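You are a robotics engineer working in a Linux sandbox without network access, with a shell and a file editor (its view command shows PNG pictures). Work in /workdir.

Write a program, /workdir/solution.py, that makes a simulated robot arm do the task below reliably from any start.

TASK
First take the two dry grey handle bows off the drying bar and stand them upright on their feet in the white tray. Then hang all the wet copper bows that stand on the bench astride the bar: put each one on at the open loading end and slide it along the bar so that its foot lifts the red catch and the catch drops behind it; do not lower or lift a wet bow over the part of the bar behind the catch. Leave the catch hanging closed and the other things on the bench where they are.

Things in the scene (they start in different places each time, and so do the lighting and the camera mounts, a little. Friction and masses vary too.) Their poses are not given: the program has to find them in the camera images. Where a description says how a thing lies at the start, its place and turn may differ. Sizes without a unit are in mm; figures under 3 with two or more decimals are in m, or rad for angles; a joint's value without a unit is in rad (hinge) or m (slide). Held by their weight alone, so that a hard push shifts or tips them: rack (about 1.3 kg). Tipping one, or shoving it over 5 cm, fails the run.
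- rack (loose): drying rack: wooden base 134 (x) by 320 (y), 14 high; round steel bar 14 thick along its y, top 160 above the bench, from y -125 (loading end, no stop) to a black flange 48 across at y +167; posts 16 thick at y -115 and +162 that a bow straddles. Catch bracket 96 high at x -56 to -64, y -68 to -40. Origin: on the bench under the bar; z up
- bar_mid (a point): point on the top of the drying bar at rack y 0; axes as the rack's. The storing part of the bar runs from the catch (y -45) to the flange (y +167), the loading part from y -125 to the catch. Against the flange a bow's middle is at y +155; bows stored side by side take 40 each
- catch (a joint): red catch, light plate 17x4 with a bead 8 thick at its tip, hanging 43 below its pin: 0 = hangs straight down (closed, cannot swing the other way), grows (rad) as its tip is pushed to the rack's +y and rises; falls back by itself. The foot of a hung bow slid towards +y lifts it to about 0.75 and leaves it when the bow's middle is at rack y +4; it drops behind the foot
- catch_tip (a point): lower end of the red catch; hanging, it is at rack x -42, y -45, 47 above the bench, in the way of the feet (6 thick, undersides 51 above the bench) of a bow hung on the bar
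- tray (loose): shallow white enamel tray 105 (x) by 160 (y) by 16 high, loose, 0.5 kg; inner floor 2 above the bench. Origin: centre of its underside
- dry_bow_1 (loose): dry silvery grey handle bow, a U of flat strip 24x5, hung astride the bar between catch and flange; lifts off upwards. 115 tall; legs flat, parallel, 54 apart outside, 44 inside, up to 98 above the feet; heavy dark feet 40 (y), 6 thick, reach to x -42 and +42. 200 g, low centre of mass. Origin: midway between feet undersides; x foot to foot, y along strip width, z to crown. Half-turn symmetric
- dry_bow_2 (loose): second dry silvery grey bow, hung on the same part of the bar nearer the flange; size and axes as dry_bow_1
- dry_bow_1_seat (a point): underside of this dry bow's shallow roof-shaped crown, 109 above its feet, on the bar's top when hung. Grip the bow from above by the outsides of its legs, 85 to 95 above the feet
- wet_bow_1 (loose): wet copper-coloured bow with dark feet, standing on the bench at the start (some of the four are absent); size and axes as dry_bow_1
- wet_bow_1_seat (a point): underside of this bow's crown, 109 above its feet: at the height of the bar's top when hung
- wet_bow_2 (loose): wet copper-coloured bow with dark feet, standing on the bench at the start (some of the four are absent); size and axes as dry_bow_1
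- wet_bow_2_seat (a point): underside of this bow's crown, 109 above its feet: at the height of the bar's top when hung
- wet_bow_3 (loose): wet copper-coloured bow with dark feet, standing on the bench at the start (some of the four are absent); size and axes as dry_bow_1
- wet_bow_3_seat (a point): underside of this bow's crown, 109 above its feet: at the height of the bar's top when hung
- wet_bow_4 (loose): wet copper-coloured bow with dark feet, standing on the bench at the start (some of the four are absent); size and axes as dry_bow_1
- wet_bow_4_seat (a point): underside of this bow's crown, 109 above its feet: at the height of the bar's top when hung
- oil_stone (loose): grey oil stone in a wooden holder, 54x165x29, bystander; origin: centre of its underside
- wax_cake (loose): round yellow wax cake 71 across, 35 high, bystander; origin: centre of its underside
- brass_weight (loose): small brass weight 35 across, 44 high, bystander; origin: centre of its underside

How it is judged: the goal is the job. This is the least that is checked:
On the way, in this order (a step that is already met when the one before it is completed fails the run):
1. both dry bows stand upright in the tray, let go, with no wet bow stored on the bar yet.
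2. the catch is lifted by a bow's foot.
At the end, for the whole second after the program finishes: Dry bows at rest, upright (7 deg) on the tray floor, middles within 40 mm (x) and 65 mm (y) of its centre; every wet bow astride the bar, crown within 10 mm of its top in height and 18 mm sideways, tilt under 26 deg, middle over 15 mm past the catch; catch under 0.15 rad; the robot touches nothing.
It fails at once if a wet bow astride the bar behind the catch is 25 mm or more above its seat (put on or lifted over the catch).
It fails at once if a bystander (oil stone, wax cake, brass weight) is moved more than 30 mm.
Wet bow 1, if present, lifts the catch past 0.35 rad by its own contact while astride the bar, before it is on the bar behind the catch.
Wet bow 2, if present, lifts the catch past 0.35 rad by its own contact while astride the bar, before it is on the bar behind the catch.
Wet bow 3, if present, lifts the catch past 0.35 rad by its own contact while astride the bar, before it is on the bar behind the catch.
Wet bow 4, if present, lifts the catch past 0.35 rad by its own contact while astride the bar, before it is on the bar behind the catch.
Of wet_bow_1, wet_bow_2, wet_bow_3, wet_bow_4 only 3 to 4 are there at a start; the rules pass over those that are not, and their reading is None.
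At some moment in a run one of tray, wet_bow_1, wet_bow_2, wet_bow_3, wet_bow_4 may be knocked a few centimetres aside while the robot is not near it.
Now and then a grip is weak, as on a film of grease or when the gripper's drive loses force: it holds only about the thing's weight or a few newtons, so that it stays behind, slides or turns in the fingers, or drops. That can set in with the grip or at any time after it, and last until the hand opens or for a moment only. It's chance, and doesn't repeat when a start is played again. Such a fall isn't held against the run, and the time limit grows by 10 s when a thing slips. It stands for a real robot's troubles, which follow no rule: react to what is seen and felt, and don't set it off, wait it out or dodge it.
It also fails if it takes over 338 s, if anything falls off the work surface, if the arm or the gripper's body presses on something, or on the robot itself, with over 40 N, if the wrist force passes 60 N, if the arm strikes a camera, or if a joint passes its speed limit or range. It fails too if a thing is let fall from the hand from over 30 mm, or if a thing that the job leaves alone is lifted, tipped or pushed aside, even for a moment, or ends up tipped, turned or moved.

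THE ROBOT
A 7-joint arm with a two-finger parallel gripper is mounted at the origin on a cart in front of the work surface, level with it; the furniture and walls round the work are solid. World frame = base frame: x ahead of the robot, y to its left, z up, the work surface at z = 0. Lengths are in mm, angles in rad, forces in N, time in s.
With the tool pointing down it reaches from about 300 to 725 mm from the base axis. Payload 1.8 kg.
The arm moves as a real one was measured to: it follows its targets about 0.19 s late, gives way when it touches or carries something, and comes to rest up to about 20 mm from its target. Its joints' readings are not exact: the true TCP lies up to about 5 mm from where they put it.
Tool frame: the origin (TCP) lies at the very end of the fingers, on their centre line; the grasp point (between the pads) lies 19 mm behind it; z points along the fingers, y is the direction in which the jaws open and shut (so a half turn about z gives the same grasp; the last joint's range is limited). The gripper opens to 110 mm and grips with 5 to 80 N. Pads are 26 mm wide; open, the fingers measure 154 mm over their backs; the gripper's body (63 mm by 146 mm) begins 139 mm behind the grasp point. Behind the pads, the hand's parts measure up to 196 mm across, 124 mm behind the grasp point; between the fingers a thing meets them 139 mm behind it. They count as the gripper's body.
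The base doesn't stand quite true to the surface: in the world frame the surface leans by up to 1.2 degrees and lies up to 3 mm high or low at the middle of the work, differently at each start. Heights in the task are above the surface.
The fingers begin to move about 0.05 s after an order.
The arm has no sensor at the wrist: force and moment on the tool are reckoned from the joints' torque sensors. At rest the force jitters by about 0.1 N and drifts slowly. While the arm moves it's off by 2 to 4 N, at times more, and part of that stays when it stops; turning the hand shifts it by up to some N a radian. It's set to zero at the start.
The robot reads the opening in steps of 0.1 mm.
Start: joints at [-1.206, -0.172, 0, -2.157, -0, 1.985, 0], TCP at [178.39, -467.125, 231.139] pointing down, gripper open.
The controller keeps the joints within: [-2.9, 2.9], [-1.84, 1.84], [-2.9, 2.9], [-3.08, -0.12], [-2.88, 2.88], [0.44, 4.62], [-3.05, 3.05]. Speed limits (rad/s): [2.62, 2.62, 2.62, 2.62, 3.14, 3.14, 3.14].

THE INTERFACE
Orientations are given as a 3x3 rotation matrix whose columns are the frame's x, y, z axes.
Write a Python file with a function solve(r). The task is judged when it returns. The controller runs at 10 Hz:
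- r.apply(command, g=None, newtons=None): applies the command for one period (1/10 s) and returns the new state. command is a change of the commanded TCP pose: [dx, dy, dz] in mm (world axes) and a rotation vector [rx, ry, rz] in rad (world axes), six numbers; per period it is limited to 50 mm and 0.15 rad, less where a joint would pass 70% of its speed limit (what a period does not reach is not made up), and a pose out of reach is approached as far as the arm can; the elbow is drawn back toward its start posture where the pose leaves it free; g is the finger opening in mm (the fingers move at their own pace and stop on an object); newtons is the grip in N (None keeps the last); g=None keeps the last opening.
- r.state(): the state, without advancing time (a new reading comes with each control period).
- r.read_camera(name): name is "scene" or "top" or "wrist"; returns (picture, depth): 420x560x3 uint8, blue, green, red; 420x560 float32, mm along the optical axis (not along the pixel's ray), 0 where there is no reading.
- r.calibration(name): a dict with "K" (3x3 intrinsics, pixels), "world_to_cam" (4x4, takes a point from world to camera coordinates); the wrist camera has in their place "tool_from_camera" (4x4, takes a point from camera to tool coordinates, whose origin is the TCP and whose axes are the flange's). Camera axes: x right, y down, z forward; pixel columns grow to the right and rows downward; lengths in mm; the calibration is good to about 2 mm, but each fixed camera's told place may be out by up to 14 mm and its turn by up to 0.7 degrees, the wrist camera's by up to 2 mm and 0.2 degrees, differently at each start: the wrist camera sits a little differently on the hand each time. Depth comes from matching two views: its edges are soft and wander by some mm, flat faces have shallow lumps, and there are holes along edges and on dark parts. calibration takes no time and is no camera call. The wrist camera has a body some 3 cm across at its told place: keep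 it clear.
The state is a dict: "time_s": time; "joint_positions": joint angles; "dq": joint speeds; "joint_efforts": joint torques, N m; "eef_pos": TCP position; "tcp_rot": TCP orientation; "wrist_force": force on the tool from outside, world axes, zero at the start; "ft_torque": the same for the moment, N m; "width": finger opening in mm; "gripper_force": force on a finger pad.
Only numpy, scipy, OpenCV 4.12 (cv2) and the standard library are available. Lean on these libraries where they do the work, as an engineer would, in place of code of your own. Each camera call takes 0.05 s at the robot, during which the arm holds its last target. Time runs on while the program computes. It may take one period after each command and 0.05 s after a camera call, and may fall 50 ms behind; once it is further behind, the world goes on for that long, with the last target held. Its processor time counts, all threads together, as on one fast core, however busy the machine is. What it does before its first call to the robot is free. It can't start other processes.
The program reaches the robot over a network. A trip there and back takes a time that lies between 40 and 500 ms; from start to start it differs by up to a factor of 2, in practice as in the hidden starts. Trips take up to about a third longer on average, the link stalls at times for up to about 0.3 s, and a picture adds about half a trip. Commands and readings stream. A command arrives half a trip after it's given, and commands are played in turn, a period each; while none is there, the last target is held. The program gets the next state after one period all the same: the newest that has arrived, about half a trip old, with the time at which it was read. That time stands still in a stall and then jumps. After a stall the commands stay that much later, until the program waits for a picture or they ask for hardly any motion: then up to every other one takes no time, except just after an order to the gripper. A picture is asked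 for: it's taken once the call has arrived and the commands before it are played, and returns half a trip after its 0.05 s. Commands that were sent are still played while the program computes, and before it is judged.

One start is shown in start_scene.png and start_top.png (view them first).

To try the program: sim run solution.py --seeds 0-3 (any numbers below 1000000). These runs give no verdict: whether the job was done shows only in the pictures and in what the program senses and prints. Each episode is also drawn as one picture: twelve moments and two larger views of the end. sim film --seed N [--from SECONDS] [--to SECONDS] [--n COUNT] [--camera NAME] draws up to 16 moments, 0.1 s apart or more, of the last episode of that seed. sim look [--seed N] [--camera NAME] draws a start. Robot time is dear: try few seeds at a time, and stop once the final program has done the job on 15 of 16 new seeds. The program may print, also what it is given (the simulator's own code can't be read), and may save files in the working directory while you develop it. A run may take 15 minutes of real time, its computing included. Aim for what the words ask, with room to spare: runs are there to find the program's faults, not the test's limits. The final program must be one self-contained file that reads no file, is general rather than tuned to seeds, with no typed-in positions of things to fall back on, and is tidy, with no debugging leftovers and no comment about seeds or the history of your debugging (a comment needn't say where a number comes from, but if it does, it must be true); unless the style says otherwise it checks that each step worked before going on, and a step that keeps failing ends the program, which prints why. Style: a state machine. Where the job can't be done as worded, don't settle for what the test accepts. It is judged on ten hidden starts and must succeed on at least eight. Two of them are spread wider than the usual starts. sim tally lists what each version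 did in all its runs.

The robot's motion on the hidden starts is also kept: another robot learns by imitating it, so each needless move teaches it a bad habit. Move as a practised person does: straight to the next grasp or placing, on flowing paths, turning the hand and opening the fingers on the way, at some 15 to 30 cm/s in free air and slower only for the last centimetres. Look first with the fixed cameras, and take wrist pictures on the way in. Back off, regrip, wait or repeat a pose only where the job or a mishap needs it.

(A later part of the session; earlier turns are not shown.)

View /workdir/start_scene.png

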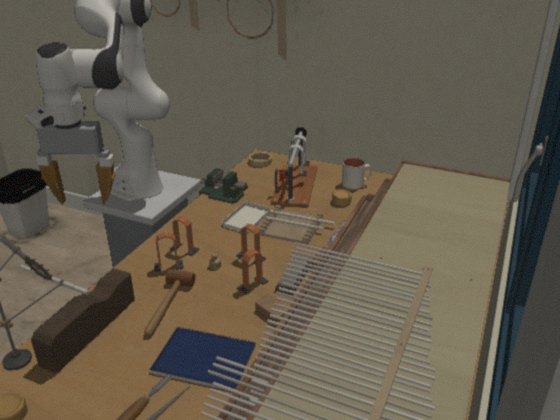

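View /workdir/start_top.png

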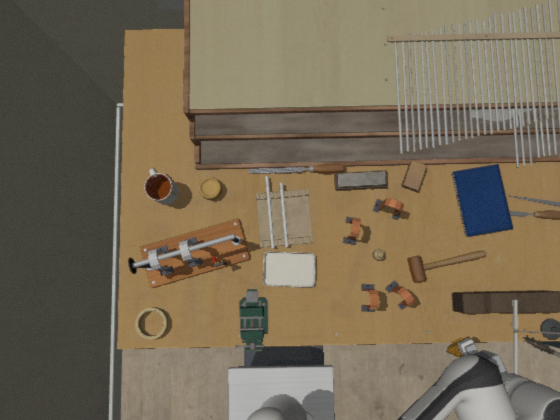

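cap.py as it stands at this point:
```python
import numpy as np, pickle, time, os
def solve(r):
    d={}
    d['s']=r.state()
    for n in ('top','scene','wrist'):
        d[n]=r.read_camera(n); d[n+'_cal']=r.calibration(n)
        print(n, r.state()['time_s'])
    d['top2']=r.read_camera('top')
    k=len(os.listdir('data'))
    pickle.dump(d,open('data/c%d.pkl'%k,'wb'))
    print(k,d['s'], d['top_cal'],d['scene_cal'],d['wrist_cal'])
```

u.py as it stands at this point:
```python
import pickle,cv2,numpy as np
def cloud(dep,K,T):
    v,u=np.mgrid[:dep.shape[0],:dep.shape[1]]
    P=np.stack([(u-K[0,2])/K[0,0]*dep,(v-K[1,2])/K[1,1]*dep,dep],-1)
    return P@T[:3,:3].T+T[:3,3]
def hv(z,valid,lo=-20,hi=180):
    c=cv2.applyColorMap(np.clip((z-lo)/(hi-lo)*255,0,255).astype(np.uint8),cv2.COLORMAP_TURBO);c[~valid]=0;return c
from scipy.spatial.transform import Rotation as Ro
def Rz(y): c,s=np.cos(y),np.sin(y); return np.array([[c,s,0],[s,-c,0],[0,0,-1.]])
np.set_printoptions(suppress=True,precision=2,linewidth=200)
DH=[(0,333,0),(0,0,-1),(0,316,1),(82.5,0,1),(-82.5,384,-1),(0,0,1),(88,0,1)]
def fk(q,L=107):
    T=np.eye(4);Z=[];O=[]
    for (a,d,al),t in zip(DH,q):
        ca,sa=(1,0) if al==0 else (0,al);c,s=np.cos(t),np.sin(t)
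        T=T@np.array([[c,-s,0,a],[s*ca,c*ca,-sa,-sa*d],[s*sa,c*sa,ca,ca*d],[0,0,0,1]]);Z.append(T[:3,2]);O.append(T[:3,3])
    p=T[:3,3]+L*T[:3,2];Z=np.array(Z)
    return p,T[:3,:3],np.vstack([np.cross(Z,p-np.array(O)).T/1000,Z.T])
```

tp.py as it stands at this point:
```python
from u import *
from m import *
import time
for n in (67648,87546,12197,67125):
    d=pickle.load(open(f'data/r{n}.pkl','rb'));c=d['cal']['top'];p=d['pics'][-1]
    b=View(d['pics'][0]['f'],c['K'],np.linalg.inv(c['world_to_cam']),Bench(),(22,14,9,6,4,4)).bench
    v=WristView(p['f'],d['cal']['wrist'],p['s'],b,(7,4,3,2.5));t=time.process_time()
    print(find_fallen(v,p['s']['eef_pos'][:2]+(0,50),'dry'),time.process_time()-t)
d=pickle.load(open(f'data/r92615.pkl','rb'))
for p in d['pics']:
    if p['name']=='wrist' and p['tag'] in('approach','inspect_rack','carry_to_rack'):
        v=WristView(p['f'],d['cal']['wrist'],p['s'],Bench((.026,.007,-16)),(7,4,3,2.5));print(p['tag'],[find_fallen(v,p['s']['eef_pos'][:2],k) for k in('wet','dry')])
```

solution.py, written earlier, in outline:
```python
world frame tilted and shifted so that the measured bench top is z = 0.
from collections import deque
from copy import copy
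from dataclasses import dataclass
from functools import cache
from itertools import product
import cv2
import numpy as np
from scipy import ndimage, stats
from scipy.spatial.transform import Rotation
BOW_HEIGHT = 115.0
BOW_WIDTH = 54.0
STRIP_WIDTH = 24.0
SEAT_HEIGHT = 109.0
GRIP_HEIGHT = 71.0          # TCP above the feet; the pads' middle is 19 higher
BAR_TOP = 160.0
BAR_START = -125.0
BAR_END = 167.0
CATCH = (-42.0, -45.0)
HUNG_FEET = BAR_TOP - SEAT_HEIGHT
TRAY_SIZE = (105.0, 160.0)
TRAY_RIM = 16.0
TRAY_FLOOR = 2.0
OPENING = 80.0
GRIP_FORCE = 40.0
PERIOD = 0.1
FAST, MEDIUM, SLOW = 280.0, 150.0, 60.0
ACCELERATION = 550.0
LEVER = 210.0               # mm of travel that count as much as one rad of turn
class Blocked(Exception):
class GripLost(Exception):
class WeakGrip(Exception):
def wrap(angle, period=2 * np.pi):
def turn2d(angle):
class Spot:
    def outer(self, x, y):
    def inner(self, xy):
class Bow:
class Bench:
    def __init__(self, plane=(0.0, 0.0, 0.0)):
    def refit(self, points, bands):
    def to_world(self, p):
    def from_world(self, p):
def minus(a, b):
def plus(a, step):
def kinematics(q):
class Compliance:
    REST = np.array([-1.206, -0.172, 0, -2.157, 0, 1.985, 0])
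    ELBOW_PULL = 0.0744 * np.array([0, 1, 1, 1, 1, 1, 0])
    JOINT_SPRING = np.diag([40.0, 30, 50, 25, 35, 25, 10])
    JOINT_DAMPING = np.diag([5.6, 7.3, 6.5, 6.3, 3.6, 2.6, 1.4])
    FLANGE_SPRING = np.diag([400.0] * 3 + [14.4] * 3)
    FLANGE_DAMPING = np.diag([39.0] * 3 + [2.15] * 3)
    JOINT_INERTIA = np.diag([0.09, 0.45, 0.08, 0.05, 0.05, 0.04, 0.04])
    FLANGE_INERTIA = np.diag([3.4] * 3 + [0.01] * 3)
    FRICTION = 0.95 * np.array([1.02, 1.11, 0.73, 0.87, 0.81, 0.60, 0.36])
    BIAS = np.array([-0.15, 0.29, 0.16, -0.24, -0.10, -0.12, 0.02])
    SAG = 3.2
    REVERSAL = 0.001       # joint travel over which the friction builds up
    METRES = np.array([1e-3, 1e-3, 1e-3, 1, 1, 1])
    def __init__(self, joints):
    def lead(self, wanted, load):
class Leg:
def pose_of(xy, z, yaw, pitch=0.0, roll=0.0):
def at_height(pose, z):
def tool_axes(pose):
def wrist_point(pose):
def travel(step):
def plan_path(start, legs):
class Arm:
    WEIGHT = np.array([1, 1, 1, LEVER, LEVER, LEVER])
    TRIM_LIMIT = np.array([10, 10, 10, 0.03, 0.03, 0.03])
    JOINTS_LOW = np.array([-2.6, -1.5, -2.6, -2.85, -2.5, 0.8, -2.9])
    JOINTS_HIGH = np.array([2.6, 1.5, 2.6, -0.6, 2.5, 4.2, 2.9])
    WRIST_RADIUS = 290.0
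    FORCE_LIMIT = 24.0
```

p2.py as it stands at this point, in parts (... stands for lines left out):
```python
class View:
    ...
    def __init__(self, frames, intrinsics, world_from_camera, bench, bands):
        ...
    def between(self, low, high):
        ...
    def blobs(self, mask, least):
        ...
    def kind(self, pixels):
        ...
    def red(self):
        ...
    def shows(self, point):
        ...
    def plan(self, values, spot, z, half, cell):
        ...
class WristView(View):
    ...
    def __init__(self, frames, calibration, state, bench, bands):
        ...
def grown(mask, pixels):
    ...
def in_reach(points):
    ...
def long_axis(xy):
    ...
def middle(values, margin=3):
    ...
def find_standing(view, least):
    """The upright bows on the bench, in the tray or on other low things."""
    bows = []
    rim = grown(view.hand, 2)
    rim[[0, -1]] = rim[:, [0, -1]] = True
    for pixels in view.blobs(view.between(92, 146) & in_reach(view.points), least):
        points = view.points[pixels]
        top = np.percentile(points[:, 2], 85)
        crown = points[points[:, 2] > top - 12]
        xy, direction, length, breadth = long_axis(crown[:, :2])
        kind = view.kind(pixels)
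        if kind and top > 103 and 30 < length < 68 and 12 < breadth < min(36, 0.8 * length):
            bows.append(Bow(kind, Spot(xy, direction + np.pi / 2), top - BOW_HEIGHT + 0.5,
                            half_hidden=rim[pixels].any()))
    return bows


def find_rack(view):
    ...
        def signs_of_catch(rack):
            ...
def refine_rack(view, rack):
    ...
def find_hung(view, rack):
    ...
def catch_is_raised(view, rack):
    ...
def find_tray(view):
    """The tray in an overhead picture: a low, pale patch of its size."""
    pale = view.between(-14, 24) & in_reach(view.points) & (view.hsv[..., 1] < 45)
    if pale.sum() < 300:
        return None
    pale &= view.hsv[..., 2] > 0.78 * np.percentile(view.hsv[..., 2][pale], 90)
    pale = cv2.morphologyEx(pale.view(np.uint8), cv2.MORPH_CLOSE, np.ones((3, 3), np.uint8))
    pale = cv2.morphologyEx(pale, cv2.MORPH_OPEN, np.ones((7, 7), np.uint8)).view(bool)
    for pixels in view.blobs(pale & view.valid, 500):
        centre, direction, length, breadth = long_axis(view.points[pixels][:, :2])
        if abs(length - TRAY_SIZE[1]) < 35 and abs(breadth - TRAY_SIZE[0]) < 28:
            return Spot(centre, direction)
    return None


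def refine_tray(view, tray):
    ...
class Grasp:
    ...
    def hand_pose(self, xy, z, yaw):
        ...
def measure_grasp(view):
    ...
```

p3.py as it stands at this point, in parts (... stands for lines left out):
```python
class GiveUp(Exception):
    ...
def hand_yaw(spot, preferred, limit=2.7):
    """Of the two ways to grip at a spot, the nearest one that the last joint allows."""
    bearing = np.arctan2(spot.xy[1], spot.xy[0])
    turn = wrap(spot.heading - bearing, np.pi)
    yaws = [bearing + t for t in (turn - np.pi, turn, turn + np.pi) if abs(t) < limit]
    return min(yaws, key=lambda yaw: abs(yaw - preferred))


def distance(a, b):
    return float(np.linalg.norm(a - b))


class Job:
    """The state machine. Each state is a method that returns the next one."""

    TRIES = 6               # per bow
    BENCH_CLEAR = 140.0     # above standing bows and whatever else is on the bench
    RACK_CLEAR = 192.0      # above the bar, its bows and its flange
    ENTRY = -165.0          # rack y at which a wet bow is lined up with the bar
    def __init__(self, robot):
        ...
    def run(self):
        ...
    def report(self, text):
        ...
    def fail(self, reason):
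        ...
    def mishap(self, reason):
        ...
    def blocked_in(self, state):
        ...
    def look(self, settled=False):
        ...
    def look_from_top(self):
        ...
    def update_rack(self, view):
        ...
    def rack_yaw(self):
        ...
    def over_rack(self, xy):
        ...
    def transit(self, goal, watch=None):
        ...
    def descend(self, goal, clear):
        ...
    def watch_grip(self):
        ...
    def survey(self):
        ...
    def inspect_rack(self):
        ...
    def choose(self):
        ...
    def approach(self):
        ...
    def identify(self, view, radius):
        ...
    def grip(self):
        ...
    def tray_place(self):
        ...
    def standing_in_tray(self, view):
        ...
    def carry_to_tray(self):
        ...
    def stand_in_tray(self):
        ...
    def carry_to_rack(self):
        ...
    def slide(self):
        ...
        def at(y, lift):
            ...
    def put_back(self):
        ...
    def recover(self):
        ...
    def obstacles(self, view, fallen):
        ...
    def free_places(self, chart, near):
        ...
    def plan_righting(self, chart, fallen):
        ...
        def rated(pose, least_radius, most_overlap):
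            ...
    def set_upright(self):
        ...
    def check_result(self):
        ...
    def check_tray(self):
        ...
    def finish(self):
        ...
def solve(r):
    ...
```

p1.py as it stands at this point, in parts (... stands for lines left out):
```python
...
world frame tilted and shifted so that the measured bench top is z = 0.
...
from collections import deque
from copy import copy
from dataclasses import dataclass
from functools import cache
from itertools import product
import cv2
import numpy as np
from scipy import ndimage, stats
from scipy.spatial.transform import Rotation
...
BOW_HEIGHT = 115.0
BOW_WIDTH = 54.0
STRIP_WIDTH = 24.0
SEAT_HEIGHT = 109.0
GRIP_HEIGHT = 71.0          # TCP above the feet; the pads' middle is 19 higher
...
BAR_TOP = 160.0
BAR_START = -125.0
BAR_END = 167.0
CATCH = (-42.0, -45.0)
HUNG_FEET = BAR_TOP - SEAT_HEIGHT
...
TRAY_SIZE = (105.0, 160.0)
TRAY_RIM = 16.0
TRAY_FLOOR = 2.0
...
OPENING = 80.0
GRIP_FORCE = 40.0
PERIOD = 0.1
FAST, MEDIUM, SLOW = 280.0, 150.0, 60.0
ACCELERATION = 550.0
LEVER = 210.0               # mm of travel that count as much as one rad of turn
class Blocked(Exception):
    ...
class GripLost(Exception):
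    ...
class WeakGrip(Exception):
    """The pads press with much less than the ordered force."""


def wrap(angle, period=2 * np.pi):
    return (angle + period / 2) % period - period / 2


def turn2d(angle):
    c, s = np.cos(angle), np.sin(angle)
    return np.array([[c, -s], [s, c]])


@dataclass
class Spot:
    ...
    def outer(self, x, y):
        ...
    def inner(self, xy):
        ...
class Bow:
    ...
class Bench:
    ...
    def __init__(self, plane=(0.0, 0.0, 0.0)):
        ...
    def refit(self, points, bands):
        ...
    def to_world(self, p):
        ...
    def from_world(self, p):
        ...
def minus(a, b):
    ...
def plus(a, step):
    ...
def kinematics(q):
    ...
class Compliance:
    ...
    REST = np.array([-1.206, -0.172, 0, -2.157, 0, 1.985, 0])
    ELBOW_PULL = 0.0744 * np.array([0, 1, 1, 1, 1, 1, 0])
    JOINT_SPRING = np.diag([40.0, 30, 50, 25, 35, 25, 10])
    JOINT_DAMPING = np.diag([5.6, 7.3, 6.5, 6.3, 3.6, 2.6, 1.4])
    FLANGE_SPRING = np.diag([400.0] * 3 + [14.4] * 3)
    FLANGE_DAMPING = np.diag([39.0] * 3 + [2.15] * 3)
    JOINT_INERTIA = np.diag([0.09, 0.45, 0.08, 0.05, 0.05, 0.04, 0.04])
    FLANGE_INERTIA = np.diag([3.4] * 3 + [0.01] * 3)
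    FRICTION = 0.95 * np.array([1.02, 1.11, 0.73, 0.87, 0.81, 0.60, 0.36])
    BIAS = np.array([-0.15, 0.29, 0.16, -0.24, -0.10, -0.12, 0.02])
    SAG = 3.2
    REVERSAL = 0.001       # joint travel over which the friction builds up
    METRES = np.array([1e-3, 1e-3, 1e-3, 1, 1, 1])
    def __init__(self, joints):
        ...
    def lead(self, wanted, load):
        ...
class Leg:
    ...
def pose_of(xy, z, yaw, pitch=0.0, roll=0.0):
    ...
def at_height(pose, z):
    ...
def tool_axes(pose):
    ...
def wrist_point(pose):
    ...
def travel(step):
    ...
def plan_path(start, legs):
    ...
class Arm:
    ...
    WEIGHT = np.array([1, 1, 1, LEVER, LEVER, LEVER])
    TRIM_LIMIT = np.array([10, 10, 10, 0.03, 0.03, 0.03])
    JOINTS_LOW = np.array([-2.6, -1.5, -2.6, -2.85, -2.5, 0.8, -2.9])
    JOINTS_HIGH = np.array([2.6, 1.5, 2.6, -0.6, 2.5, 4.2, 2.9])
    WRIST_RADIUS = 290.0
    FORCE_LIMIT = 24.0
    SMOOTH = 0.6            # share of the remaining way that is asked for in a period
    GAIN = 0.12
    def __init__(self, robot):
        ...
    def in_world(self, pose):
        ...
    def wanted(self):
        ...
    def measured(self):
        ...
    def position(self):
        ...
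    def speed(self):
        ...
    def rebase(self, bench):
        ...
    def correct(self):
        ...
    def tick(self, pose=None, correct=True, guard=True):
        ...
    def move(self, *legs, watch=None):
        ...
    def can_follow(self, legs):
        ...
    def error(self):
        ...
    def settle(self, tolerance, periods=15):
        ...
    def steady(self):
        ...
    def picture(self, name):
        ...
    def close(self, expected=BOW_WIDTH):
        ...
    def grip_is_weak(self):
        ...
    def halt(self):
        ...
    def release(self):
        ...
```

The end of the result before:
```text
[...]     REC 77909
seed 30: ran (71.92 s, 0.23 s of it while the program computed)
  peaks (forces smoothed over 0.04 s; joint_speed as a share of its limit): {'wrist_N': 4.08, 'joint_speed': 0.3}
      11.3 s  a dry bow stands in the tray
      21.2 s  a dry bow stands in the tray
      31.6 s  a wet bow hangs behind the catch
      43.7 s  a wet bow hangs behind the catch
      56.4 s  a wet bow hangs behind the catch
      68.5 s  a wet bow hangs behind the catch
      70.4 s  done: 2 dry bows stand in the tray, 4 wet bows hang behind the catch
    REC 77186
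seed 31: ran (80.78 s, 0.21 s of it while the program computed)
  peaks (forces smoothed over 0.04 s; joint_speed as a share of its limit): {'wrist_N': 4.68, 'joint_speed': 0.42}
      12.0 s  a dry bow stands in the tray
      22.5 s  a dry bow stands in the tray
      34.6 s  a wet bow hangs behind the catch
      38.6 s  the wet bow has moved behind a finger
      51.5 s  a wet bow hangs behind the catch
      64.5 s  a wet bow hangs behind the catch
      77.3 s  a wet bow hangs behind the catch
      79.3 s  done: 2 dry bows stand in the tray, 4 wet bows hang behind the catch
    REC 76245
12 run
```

```bash
cd /workdir; mkdir -p tops; cat > cap.py <<'E'
import pickle
def solve(r):
    f=r.read_camera('top');c=r.calibration('top')
    pickle.dump((f,c),open('tops/t%d.pkl'%(int(c['world_to_cam'][2,3]*1000)%100000),'wb'))
E
sim run cap.py --seeds 100-159 | tail -1; cat > tp.py <<'E'
from u import *
from solution import *
import glob
np.set_printoptions(precision=0)
f=lambda s:None if s is None else (*s.xy.round().tolist(),round(np.degrees(s.heading)%360))
items=[(n,pickle.load(open(n,'rb'))) for n in sorted(glob.glob('tops/*'))]
for n in (1796,4159,77909):
    d=pickle.load(open(f'data/r{n}.pkl','rb'));items.append((n,([p for p in d['pics'] if p['name']=='top'][-1]['f'],d['cal']['top'])))
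bad=[]
for n,(fr,c) in items:
    v=View(fr,c['K'],np.linalg.inv(c['world_to_cam']),Bench(),(22,14,9,6,4,4));r,t,b=find_rack(v),find_tray(v),find_standing(v,30)
    print(n,f(r),f(t),[(x.kind,*x.spot.xy.round().tolist()) for x in b])
    if r is None or t is None or len(b)<3 or isinstance(n,int):bad.append(np.hstack([fr[0][140:360,90:470],hv(v.height,v.valid)[140:360,90:470]]))
if len(bad)%2:bad.append(bad[0]*0)
cv2.imwrite('a.png',cv2.resize(np.vstack([np.hstack(bad[i:i+2]) for i in range(0,len(bad),2)]),None,fx=1.3,fy=1.3))
E
python3 tp.py
```

View /workdir/a.png

```text
60 run
tops/t10852.pkl (510.0, 302.0, 109) (432.0, -14.0, 84) [('wet', 608.0, -297.0), ('wet', 568.0, -213.0), ('dry', 459.0, 443.0), ('wet', 363.0, -219.0), ('wet', 329.0, -348.0)]
tops/t1210.pkl (490.0, 252.0, 107) (420.0, -38.0, 86) [('wet', 610.0, -314.0), ('wet', 532.0, -397.0), ('wet', 414.0, -234.0), ('wet', 378.0, -354.0)]
tops/t12982.pkl (511.0, 228.0, 125) (404.0, -112.0, 88) [('wet', 587.0, -313.0), ('wet', 564.0, -428.0)]
tops/t1332.pkl (566.0, 284.0, 107) (440.0, -102.0, 84) [('wet', 633.0, -186.0), ('wet', 461.0, -316.0), ('wet', 352.0, -384.0)]
tops/t15451.pkl (520.0, 311.0, 117) (436.0, -91.0, 93) [('wet', 578.0, -147.0), ('wet', 589.0, -356.0), ('wet', 379.0, -224.0), ('wet', 371.0, -369.0)]
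tops/t17240.pkl (584.0, 244.0, 112) (414.0, -101.0, 96) [('wet', 607.0, -229.0), ('wet', 494.0, -256.0), ('wet', 386.0, -267.0)]
tops/t19278.pkl (504.0, 254.0, 112) (431.0, -49.0, 87) [('wet', 634.0, -319.0), ('wet', 549.0, -297.0), ('wet', 412.0, -307.0)]
tops/t25458.pkl (509.0, 265.0, 118) (420.0, -52.0, 96) [('wet', 579.0, -379.0), ('wet', 545.0, -185.0), ('wet', 436.0, -345.0), ('wet', 336.0, -249.0)]
tops/t260.pkl (530.0, 261.0, 113) (418.0, -85.0, 89) [('wet', 604.0, -338.0), ('wet', 417.0, -293.0), ('wet', 311.0, -331.0)]
tops/t2943.pkl (524.0, 249.0, 118) (430.0, -63.0, 84) [('wet', 591.0, -331.0), ('wet', 561.0, -184.0), ('wet', 433.0, -258.0), ('wet', 320.0, -379.0)]
tops/t45198.pkl (521.0, 284.0, 114) None [('wet', 560.0, -257.0), ('wet', 401.0, -213.0), ('wet', 332.0, -402.0)]
tops/t478.pkl (505.0, 293.0, 112) (445.0, -71.0, 98) [('wet', 626.0, -340.0), ('wet', 590.0, -184.0), ('wet', 430.0, -288.0)]
tops/t54111.pkl (534.0, 263.0, 111) (428.0, -108.0, 94) [('wet', 597.0, -250.0), ('wet', 570.0, -364.0), ('wet', 423.0, -249.0), ('wet', 337.0, -417.0)]
tops/t6105.pkl (531.0, 256.0, 112) (434.0, -96.0, 92) [('wet', 609.0, -314.0), ('wet', 588.0, -162.0), ('wet', 473.0, -263.0)]
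tops/t66810.pkl (523.0, 284.0, 108) (406.0, -82.0, 88) [('wet', 579.0, -256.0), ('wet', 387.0, -375.0), ('wet', 382.0, -258.0)]
tops/t67021.pkl (510.0, 256.0, 105) (461.0, -59.0, 93) [('wet', 582.0, -217.0), ('wet', 579.0, -320.0)]
tops/t67632.pkl (541.0, 272.0, 124) (411.0, -133.0, 95) [('wet', 594.0, -279.0), ('wet', 486.0, -318.0), ('wet', 331.0, -336.0)]
tops/t67675.pkl (520.0, 282.0, 123) (439.0, 39.0, 86) [('wet', 558.0, -215.0), ('wet', 546.0, -383.0), ('wet', 492.0, -162.0), ('wet', 397.0, -310.0)]
tops/t68631.pkl (561.0, 262.0, 117) None [('wet', 622.0, -352.0), ('wet', 503.0, -203.0), ('wet', 495.0, -323.0)]
tops/t68988.pkl (575.0, 261.0, 112) (445.0, -167.0, 87) [('wet', 580.0, -397.0), ('wet', 567.0, -288.0), ('wet', 334.0, -356.0)]
tops/t69252.pkl (523.0, 311.0, 123) (448.0, -1.0, 86) [('wet', 608.0, -153.0), ('wet', 580.0, -332.0), ('wet', 434.0, -222.0)]
tops/t69427.pkl (545.0, 294.0, 121) (426.0, -83.0, 96) [('wet', 570.0, -166.0), ('wet', 574.0, -287.0), ('wet', 485.0, -278.0), ('wet', 357.0, -323.0)]
tops/t69775.pkl (507.0, 276.0, 108) (416.0, -71.0, 85) [('wet', 580.0, -330.0), ('wet', 429.0, -270.0), ('wet', 320.0, -300.0)]
tops/t69801.pkl (523.0, 253.0, 117) (424.0, -72.0, 90) [('wet', 583.0, -364.0), ('wet', 543.0, -204.0), ('wet', 457.0, -325.0)]
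tops/t69896.pkl (501.0, 251.0, 115) (392.0, -89.0, 92) [('wet', 579.0, -314.0), ('wet', 420.0, -245.0), ('wet', 325.0, -406.0)]
tops/t72765.pkl (534.0, 269.0, 120) (439.0, -53.0, 84) [('wet', 621.0, -316.0), ('wet', 437.0, -382.0), ('wet', 399.0, -221.0)]
tops/t75705.pkl (525.0, 254.0, 120) (440.0, -62.0, 96) [('wet', 585.0, -194.0), ('wet', 413.0, -245.0), ('wet', 324.0, -351.0)]
tops/t75750.pkl (505.0, 269.0, 116) (414.0, -93.0, 96) [('wet', 600.0, -383.0), ('wet', 548.0, -210.0), ('wet', 359.0, -360.0)]
tops/t76841.pkl (530.0, 271.0, 117) (434.0, -81.0, 92) [('wet', 596.0, -240.0), ('wet', 375.0, -261.0), ('wet', 350.0, -363.0)]
tops/t77477.pkl (500.0, 264.0, 107) (388.0, -150.0, 90) [('wet', 571.0, -181.0), ('wet', 541.0, -378.0), ('wet', 361.0, -302.0)]
tops/t77504.pkl (548.0, 306.0, 125) (415.0, -56.0, 86) [('wet', 611.0, -298.0), ('wet', 392.0, -217.0), ('wet', 351.0, -331.0)]
tops/t77863.pkl (500.0, 297.0, 115) (425.0, -1.0, 92) [('wet', 578.0, -257.0), ('wet', 567.0, -376.0), ('wet', 385.0, -168.0)]
tops/t77883.pkl (570.0, 279.0, 119) (460.0, -108.0, 88) [('wet', 625.0, -246.0), ('wet', 597.0, -364.0), ('wet', 472.0, -277.0)]
tops/t78095.pkl (539.0, 292.0, 124) (417.0, -132.0, 87) [('wet', 560.0, -252.0), ('wet', 376.0, -291.0), ('wet', 350.0, -386.0)]
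tops/t78484.pkl (490.0, 280.0, 112) (447.0, -6.0, 93) [('wet', 595.0, -359.0), ('wet', 548.0, -242.0), ('wet', 437.0, -271.0), ('wet', 339.0, -420.0)]
tops/t79266.pkl (532.0, 304.0, 111) (402.0, -97.0, 85) [('dry', 469.0, 440.0), ('wet', 445.0, -245.0), ('wet', 404.0, -330.0)]
tops/t79514.pkl (534.0, 274.0, 123) (452.0, -17.0, 86) [('wet', 606.0, -258.0), ('wet', 603.0, -362.0), ('wet', 391.0, -210.0)]
tops/t79527.pkl (509.0, 285.0, 118) None [('wet', 590.0, -220.0), ('wet', 559.0, -379.0), ('wet', 435.0, -282.0), ('wet', 334.0, -399.0)]
tops/t79906.pkl (572.0, 285.0, 121) (397.0, -130.0, 93) [('wet', 599.0, -278.0), ('wet', 544.0, -429.0), ('wet', 499.0, -248.0), ('wet', 360.0, -295.0)]
tops/t80604.pkl (509.0, 296.0, 111) (427.0, -29.0, 90) [('wet', 595.0, -207.0), ('wet', 531.0, -378.0), ('wet', 473.0, -214.0), ('wet', 357.0, -306.0)]
tops/t82736.pkl (520.0, 244.0, 118) (437.0, -152.0, 97) [('wet', 581.0, -214.0), ('wet', 561.0, -423.0), ('wet', 462.0, -318.0), ('wet', 333.0, -416.0)]
tops/t82748.pkl (529.0, 240.0, 108) (424.0, -130.0, 97) [('wet', 568.0, -202.0), ('wet', 559.0, -457.0), ('wet', 312.0, -324.0)]
tops/t83966.pkl (505.0, 232.0, 118) (436.0, -44.0, 87) [('wet', 564.0, -304.0), ('wet', 553.0, -196.0), ('wet', 372.0, -238.0), ('wet', 329.0, -369.0)]
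tops/t84394.pkl (543.0, 305.0, 118) (448.0, -117.0, 86) [('wet', 594.0, -245.0), ('wet', 462.0, -302.0), ('wet', 361.0, -230.0)]
tops/t84887.pkl (499.0, 267.0, 124) (439.0, -123.0, 88) [('wet', 590.0, -393.0), ('wet', 582.0, -214.0), ('wet', 334.0, -379.0), ('wet', 329.0, -279.0)]
tops/t85648.pkl (521.0, 290.0, 123) (423.0, -62.0, 86) [('wet', 603.0, -273.0), ('wet', 331.0, -275.0)]
tops/t85678.pkl (549.0, 281.0, 107) (441.0, -1.0, 88) [('wet', 606.0, -330.0), ('wet', 585.0, -188.0), ('wet', 449.0, -353.0), ('wet', 431.0, -181.0)]
tops/t85854.pkl (507.0, 276.0, 116) (413.0, -84.0, 86) [('wet', 595.0, -247.0), ('wet', 581.0, -400.0), ('wet', 410.0, -284.0), ('wet', 333.0, -388.0)]
tops/t86881.pkl (518.0, 261.0, 109) (438.0, -7.0, 90) [('wet', 595.0, -185.0), ('wet', 597.0, -298.0), ('wet', 385.0, -148.0), ('wet', 387.0, -269.0)]
tops/t90432.pkl (466.0, 299.0, 110) (438.0, -54.0, 91) [('wet', 588.0, -250.0), ('wet', 418.0, -335.0), ('wet', 340.0, -250.0)]
tops/t90498.pkl (519.0, 281.0, 123) None [('wet', 610.0, -291.0), ('wet', 571.0, -440.0), ('wet', 433.0, -184.0)]
tops/t91075.pkl (554.0, 277.0, 117) (441.0, -97.0, 92) [('wet', 582.0, -244.0), ('wet', 469.0, -284.0), ('wet', 370.0, -247.0)]
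tops/t92123.pkl (526.0, 223.0, 118) (406.0, -178.0, 89) [('wet', 597.0, -250.0), ('wet', 565.0, -447.0), ('wet', 397.0, -335.0)]
tops/t93938.pkl (518.0, 299.0, 113) (432.0, -47.0, 89) [('wet', 607.0, -372.0), ('wet', 566.0, -159.0), ('wet', 455.0, -226.0), ('wet', 373.0, -289.0)]
tops/t94145.pkl (550.0, 289.0, 113) (430.0, -99.0, 87) [('wet', 599.0, -193.0), ('wet', 594.0, -360.0), ('wet', 380.0, -290.0)]
tops/t95715.pkl (538.0, 292.0, 106) (448.0, -70.0, 87) [('wet', 593.0, -205.0), ('dry', 496.0, 445.0), ('wet', 432.0, -215.0), ('wet', 432.0, -321.0)]
tops/t95973.pkl (512.0, 256.0, 116) (410.0, -118.0, 91) [('wet', 571.0, -422.0), ('wet', 463.0, -278.0), ('wet', 343.0, -332.0)]
tops/t96272.pkl (500.0, 272.0, 108) (455.0, -99.0, 90) [('wet', 590.0, -354.0), ('wet', 565.0, -257.0), ('wet', 329.0, -392.0)]
tops/t98853.pkl (503.0, 243.0, 119) (440.0, -12.0, 87) [('wet', 567.0, -195.0), ('wet', 573.0, -347.0), ('wet', 426.0, -158.0), ('wet', 375.0, -268.0)]
tops/t98968.pkl (524.0, 303.0, 109) (442.0, -59.0, 91) [('wet', 568.0, -178.0), ('wet', 574.0, -377.0), ('wet', 464.0, -330.0), ('wet', 387.0, -255.0)]
1796 (515.0, 254.0, 115) None [('wet', 608.0, -211.0), ('wet', 600.0, -331.0), ('wet', 472.0, -318.0)]
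4159 None None [('dry', 462.0, -41.0)]
77909 None None [('dry', 431.0, -99.0)]
```

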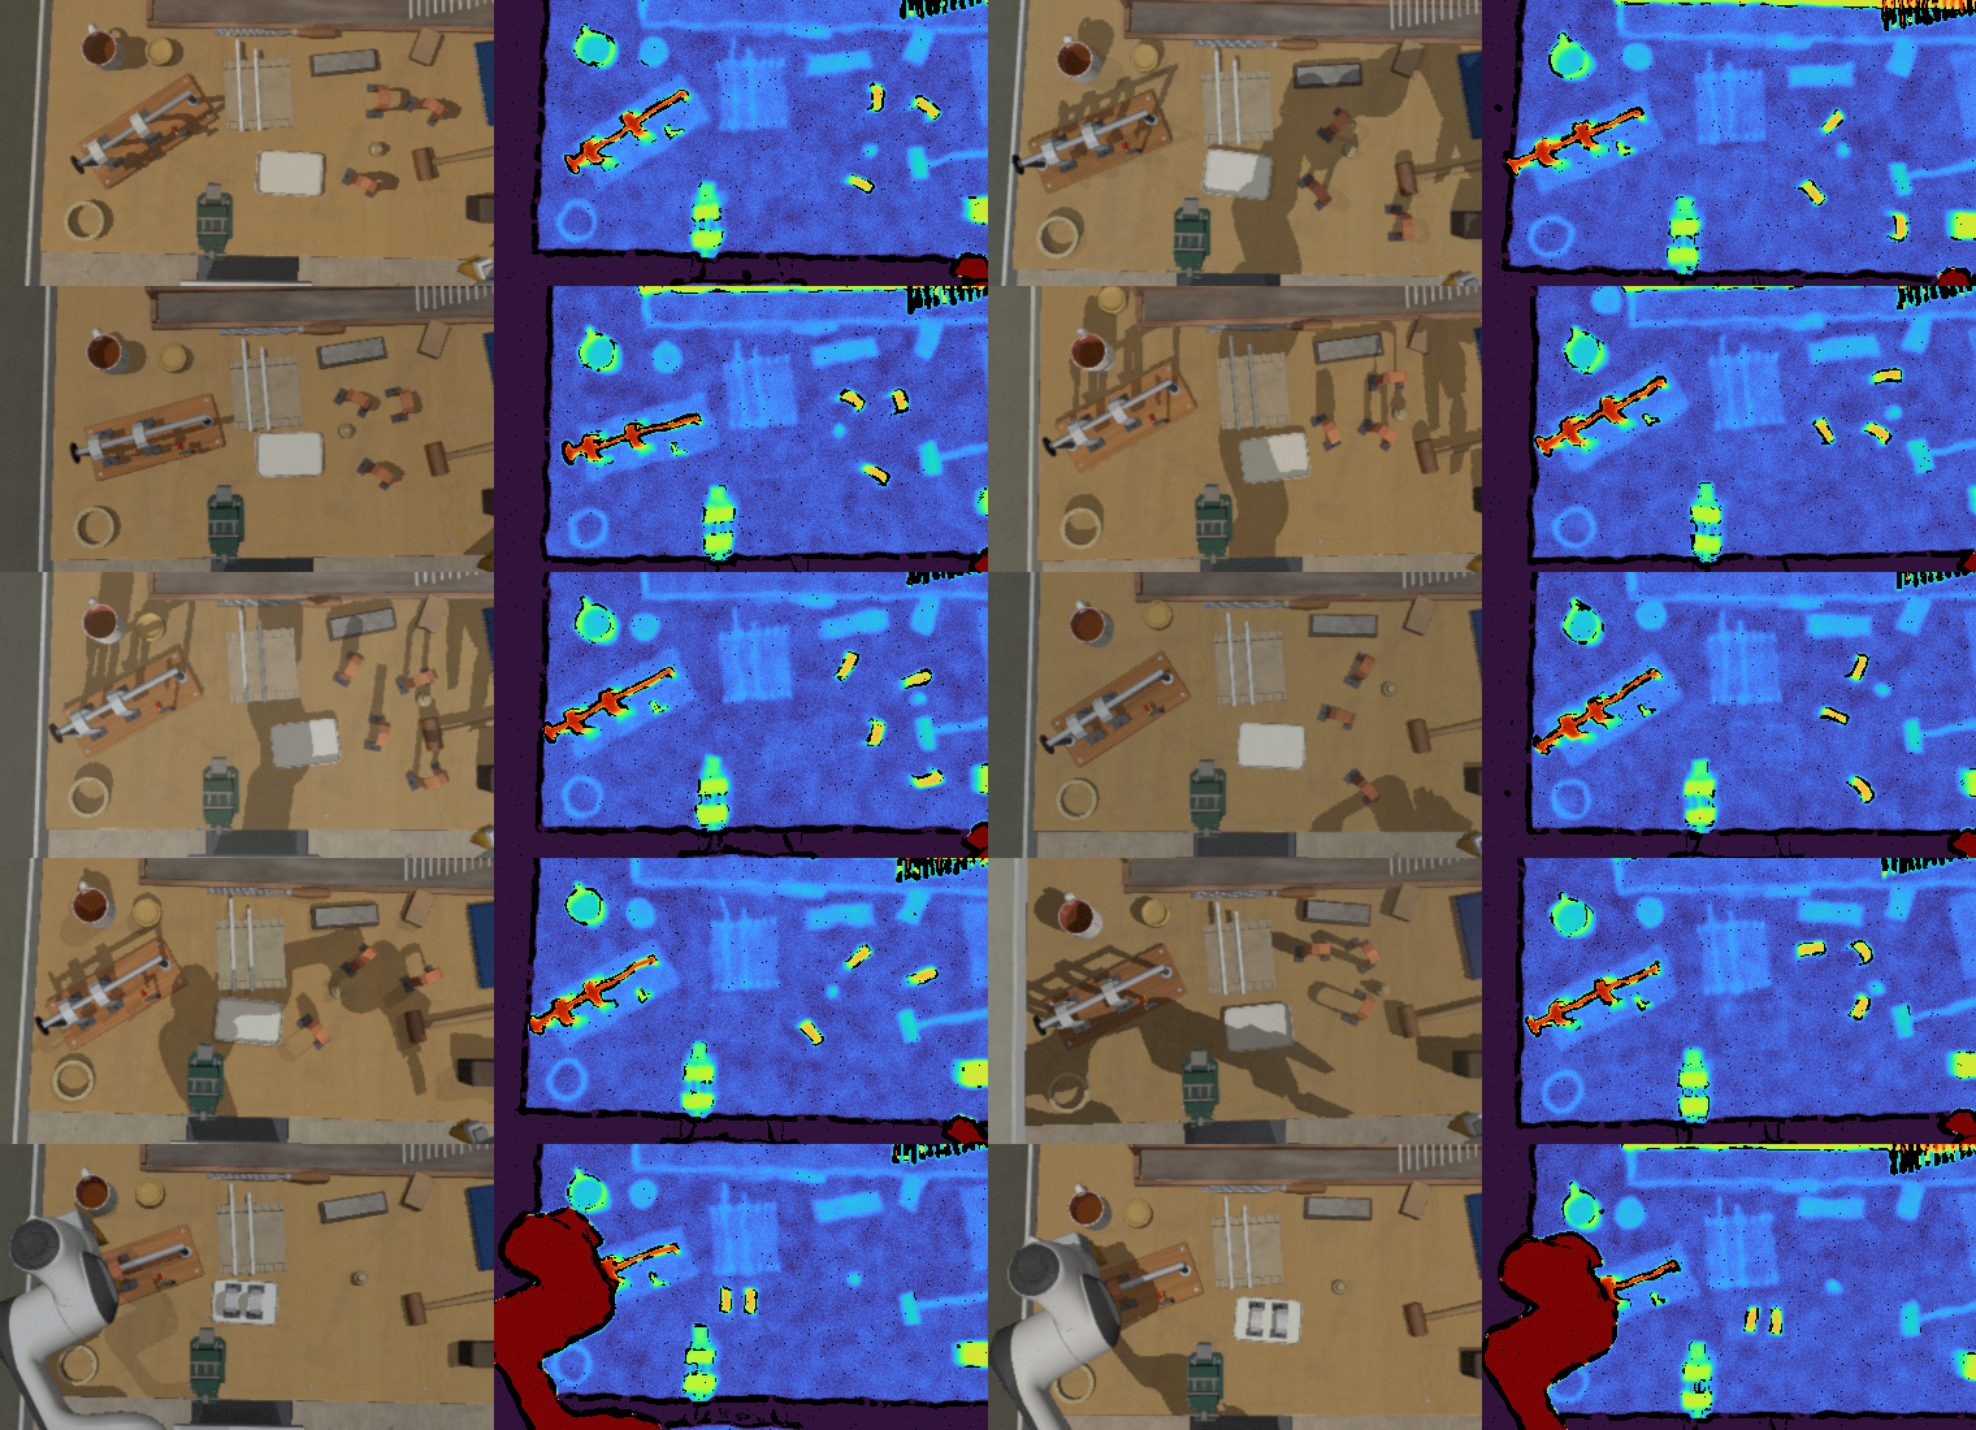

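```bash
cd /workdir; cat > tq.py <<'E'
from u import *
from solution import *
import glob
np.set_printoptions(precision=0)
items=[pickle.load(open(n,'rb')) for n in sorted(glob.glob('tops/*'))]
W=[];O=[];T=[];Jg=[]
for fr,c in items:
    v=View(fr,c['K'],np.linalg.inv(c['world_to_cam']),Bench(),(22,14,9,6,4,4))
    for px in v.blobs(v.between(92,146)&in_reach(v.points),15):
        P=v.points[px];top=np.percentile(P[:,2],85);xy,d,l,b=long_axis(P[P[:,2]>top-12][:,:2]);h=np.median(v.hsv[px],0)
        (W if h[1]>105 and h[0]<17 else O).append([len(P),top,l,b,b/l*100,*h,*xy])
    t=find_tray(v)
    if t:
        m=(abs(t.inner(v.points[...,:2]))<(42,70)).all(-1)&v.valid;T.append([np.percentile(v.hsv[m][:,1],95),np.percentile(v.hsv[m][:,2],5),*np.percentile(cv2.medianBlur(v.height,5)[m],(2,98))])
    m=(abs(v.points[...,:2]-(600,0))<50).all(-1)&v.valid;Jg.append([np.percentile(v.hsv[m][:,1],60),np.median(v.height[m])])
print(np.percentile(W,(0,1,5,50,95,99,100),axis=0));O=np.array(O);print(O[(O[:,5]<20)&(O[:,6]>60)][:,6].max());print(np.array([w for w in W if w[0]<50 or w[2]>70]))
print(np.percentile(T,(0,50,100),axis=0),np.percentile(Jg,(0,5,50,100),axis=0))
E
python3 tq.py
```

```text
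[[  62.  107.   31.   11.   26.   10.  121.  106.  311. -457.]
 [  67.  108.   33.   12.   27.   10.  123.  126.  320. -439.]
 [  70.  108.   35.   12.   29.   10.  130.  135.  331. -406.]
 [  88.  112.   40.   15.   36.   11.  140.  154.  497. -289.]
 [ 106.  114.   46.   17.   45.   13.  147.  169.  608. -181.]
 [ 124.  116.   48.   19.   51.   13.  149.  173.  626. -153.]
 [ 134.  116.   51.   22.   54.   14.  150.  175.  634. -147.]]
91.0
[]
[[  3. 134.  -6.   3.]
 [ 12. 176.  -3.   5.]
 [ 32. 199.  -0.   8.]] [[45. 11.]
 [47. 11.]
 [56. 13.]
 [76. 15.]]
```

```bash
cd /workdir; python3 - <<'E'
def rep(s,a,b):
    assert s.count(a)==1,a
    return s.replace(a,b)
s=open('p2.py').read()
a=s.index("    pale = view.between(-14, 24)");b=s.index("    pale = cv2.morphologyEx(pale.view")
s=s[:a]+'''    level = np.abs(cv2.medianBlur(np.ascontiguousarray(view.height), 5)) < 10
    pale = level & in_reach(view.points) & (view.hsv[..., 1] < 48) & (view.hsv[..., 2] > 55)
'''+s[b:]
s=rep(s,"30 < length < 68 and 12 < breadth < min(36, 0.8 * length)","24 < length < 68 and 6 < breadth < min(36, 0.8 * length)")
s=rep(s,"np.ones((7, 7), np.uint8)","np.ones((11, 11), np.uint8)")
s=rep(s,"a low, pale patch","a level, colourless patch")
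s=rep(s,'''    for pixels in view.blobs(pale & view.valid, 500):
        centre, direction, length, breadth = long_axis(view.points[pixels][:, :2])
        if abs(length - TRAY_SIZE[1]) < 35 and abs(breadth - TRAY_SIZE[0]) < 28:
            return Spot(centre, direction)
    return None
''','''    best, tray = 60.0, None
    for pixels in view.blobs(pale & view.valid, 500):
        centre, direction, length, breadth = long_axis(view.points[pixels][:, :2])
        misfit = distance(np.array([breadth, length]), TRAY_SIZE)
        if misfit < best:
            best, tray = misfit, Spot(centre, direction)
    return tray
''')
open('p2.py','w').write(s)
s=open('p3.py').read()
d='''def distance(a, b):
    return float(np.linalg.norm(a - b))


'''
s=rep(s,d,'')
open('p3.py','w').write(s)
s=open('p1.py').read()
s=rep(s,"def turn2d(",d+"def turn2d(")
open('p1.py','w').write(s)
E
sh mk; cat > tq.py <<'E'
from u import *
from solution import *
import glob,collections
np.set_printoptions(precision=0)
items=[pickle.load(open(n,'rb')) for n in sorted(glob.glob('tops/*'))]
for k in range(12):d=pickle.load(open(f'data/c{k}.pkl','rb'));items.append((d['top'],d['top_cal']))
for n in glob.glob('data/r*'):d=pickle.load(open(n,'rb'));items+=[(p['f'],d['cal']['top']) for p in d['pics'][:1] if p['name']=='top']
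R=[];C=collections.Counter()
for fr,c in items:
    v=View(fr,c['K'],np.linalg.inv(c['world_to_cam']),Bench(),(22,14,9,6,4,4));r,t,b=find_rack(v),find_tray(v),find_standing(v,30)
    n=sum(np.median(v.hsv[px],0)[1]>105 for px in v.blobs(v.between(92,146)&in_reach(v.points),15));C[n,sum(x.kind=='wet' for x in b),r is None,t is None]+=1
    if t:
        t2=refine_tray(v,t);R.append([*r.xy,np.degrees(r.heading)%360,*t.xy,distance(t.xy,t2.xy),np.degrees(wrap(t.heading-t2.heading))])
print(C);print(np.percentile(R,(0,50,95,100),axis=0))
for n in (4159,77909):
    d=pickle.load(open(f'data/r{n}.pkl','rb'));c=d['cal']['top'];v=View([p for p in d['pics'] if p['name']=='top'][-1]['f'],c['K'],np.linalg.inv(c['world_to_cam']),Bench(),(22,14,9,6,4,4));print(len(find_standing(v,30)))
E
python3 tq.py; python3 an.py 13254 6639 76245| cut -c1-140
```

```text
Counter({(np.int64(3), 3, False, False): 51, (np.int64(4), 4, False, False): 43})
[[ 466.  223.  104.  389. -179.    0.   -2.]
 [ 520.  272.  113.  436.  -71.    1.    0.]
 [ 571.  304.  124.  456.   -1.    1.    1.]
 [ 584.  311.  125.  461.   69.    2.    1.]]
2
2
13254
    inspect_rack [ 10.  11.  19. -88.  -4.  98. -77.] y 9 bar x -9.9 z 160.5 [-10.   -3.6   5.3]
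 entry q [   1.    8.    9. -105.   -2.  113.  -94.] [-8.5 -5.3  5.7] x -4.8 -1.4 z 1.6 3.2 Fptp [1.5 2.3 2.9]
    slide [  29.   18.    8. -104.   -3.  122.  -67.] y 126 bar x -5.8 z 160.3 [-8.5 -5.3  5.7]
 entry q [  -2.    9.   12. -104.   -3.  112.  -94.] [-8.3 -5.3  5.6] x -4.3 -1.9 z 0.9 2.1 Fptp [1.8 1.8 1.7]
    slide [  24.   16.    9. -107.   -3.  123.  -71.] y 81 bar x -5.0 z 160.3 [-8.3 -5.3  5.6]
 entry q [  -2.    9.   12. -104.   -3.  112.  -94.] [-8.1 -5.8  5.6] x -3.5 -2.0 z 1.1 2.3 Fptp [1.3 1.5 1.3]
    slide [  20.   14.    9. -110.   -2.  124.  -76.] y 35 bar x -4.0 z 160.4 [-8.1 -5.8  5.6]
    check_result [ 22.   9.   5. -98.  -1. 106. -78.] y 25 bar x -2.3 z 160.6 [-9.8 -3.4  5.6]
6639
    inspect_rack [ 10.   8.  18. -94.  -3. 101. -89.] y 11 bar x 4.2 z 159.9 [-2.4  1.2 -1.4]
 entry q [   1.   13.   11.  -99.   -3.  112. -103.] [-0.9 -1.7 -1.3] x -4.2 -1.1 z 0.3 2.4 Fptp [1.5 1.9 1.9]
    slide [  32.   16.    8. -108.   -2.  124.  -75.] y 150 bar x -5.0 z 159.4 [-0.9 -1.7 -1.3]
 entry q [   3.   14.    8.  -97.   -3.  111. -104.] [-0.7 -3.6 -1.3] x -4.2 -1.2 z 0.4 2.3 Fptp [1.6 1.5 2.6]
    slide [  28.   15.    8. -110.   -2.  124.  -79.] y 109 bar x -4.4 z 159.8 [-0.7 -3.6 -1.3]
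 entry q [  -2.   15.   14.  -97.   -5.  111. -103.] [-1.2 -2.3 -1.3] x -3.8 -1.2 z 1.3 1.9 Fptp [1.3 1.3 1.4]
    slide [  23.   14.    9. -110.   -2.  124.  -83.] y 66 bar x -4.3 z 159.6 [-1.2 -2.3 -1.3]
 entry q [  -1.   15.   13.  -97.   -4.  111. -103.] [-1.4 -1.9 -1.2] x -2.5 -0.9 z 1.1 2.1 Fptp [1.4 1.4 1.7]
    slide [  19.   14.    9. -111.   -2.  124.  -87.] y 26 bar x -4.0 z 159.3 [-1.4 -1.9 -1.2]
    check_result [ 23.   9.   6. -99.  -1. 107. -88.] y 25 bar x -2.2 z 159.9 [-1.6  0.8 -1.6]
76245
    inspect_rack [   8.   -2.   18. -105.    1.  106.  -89.] y 10 bar x -6.2 z 161.7 [ 28.8  12.8 -16.5]
 entry q [  -3.    2.   11. -113.   -1.  117. -104.] [ 30.3   9.9 -16.7] x -5.5 -1.4 z 1.0 2.4 Fptp [2.  3.2 2.3]
    slide [  29.    8.   11. -119.   -3.  129.  -72.] y 151 bar x -6.8 z 160.5 [ 30.3   9.9 -16.7]
 entry q [  -3.    3.   11. -112.   -1.  116. -104.] [ 30.3   9.5 -16.8] x -4.8 -1.2 z 1.3 2.8 Fptp [2.  2.1 1.4]
    slide [  24.    6.   11. -122.   -2.  129.  -76.] y 108 bar x -5.8 z 160.6 [ 30.3   9.5 -16.8]
 entry q [  -0.    3.    8. -111.   -0.  116. -105.] [ 30.2   9.7 -16.7] x -3.9 -0.7 z 1.7 3.3 Fptp [1.6 1.9 1.6]
    slide [  22.    5.    9. -123.   -2.  130.  -80.] y 66 bar x -5.8 z 160.2 [ 30.2   9.7 -16.7]
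 entry q [  -6.    3.   14. -112.   -1.  117. -104.] [ 30.    9.8 -16.8] x -3.6 -1.2 z 1.6 2.6 Fptp [1.2 1.  1. ]
    slide [  16.    4.   11. -124.   -1.  130.  -85.] y 25 bar x -4.7 z 160.6 [ 30.    9.8 -16.8]
    check_result [  19.   -2.    7. -113.    0.  112.  -86.] y 25 bar x -3.0 z 160.4 [ 28.1  12.8 -16.4]
```

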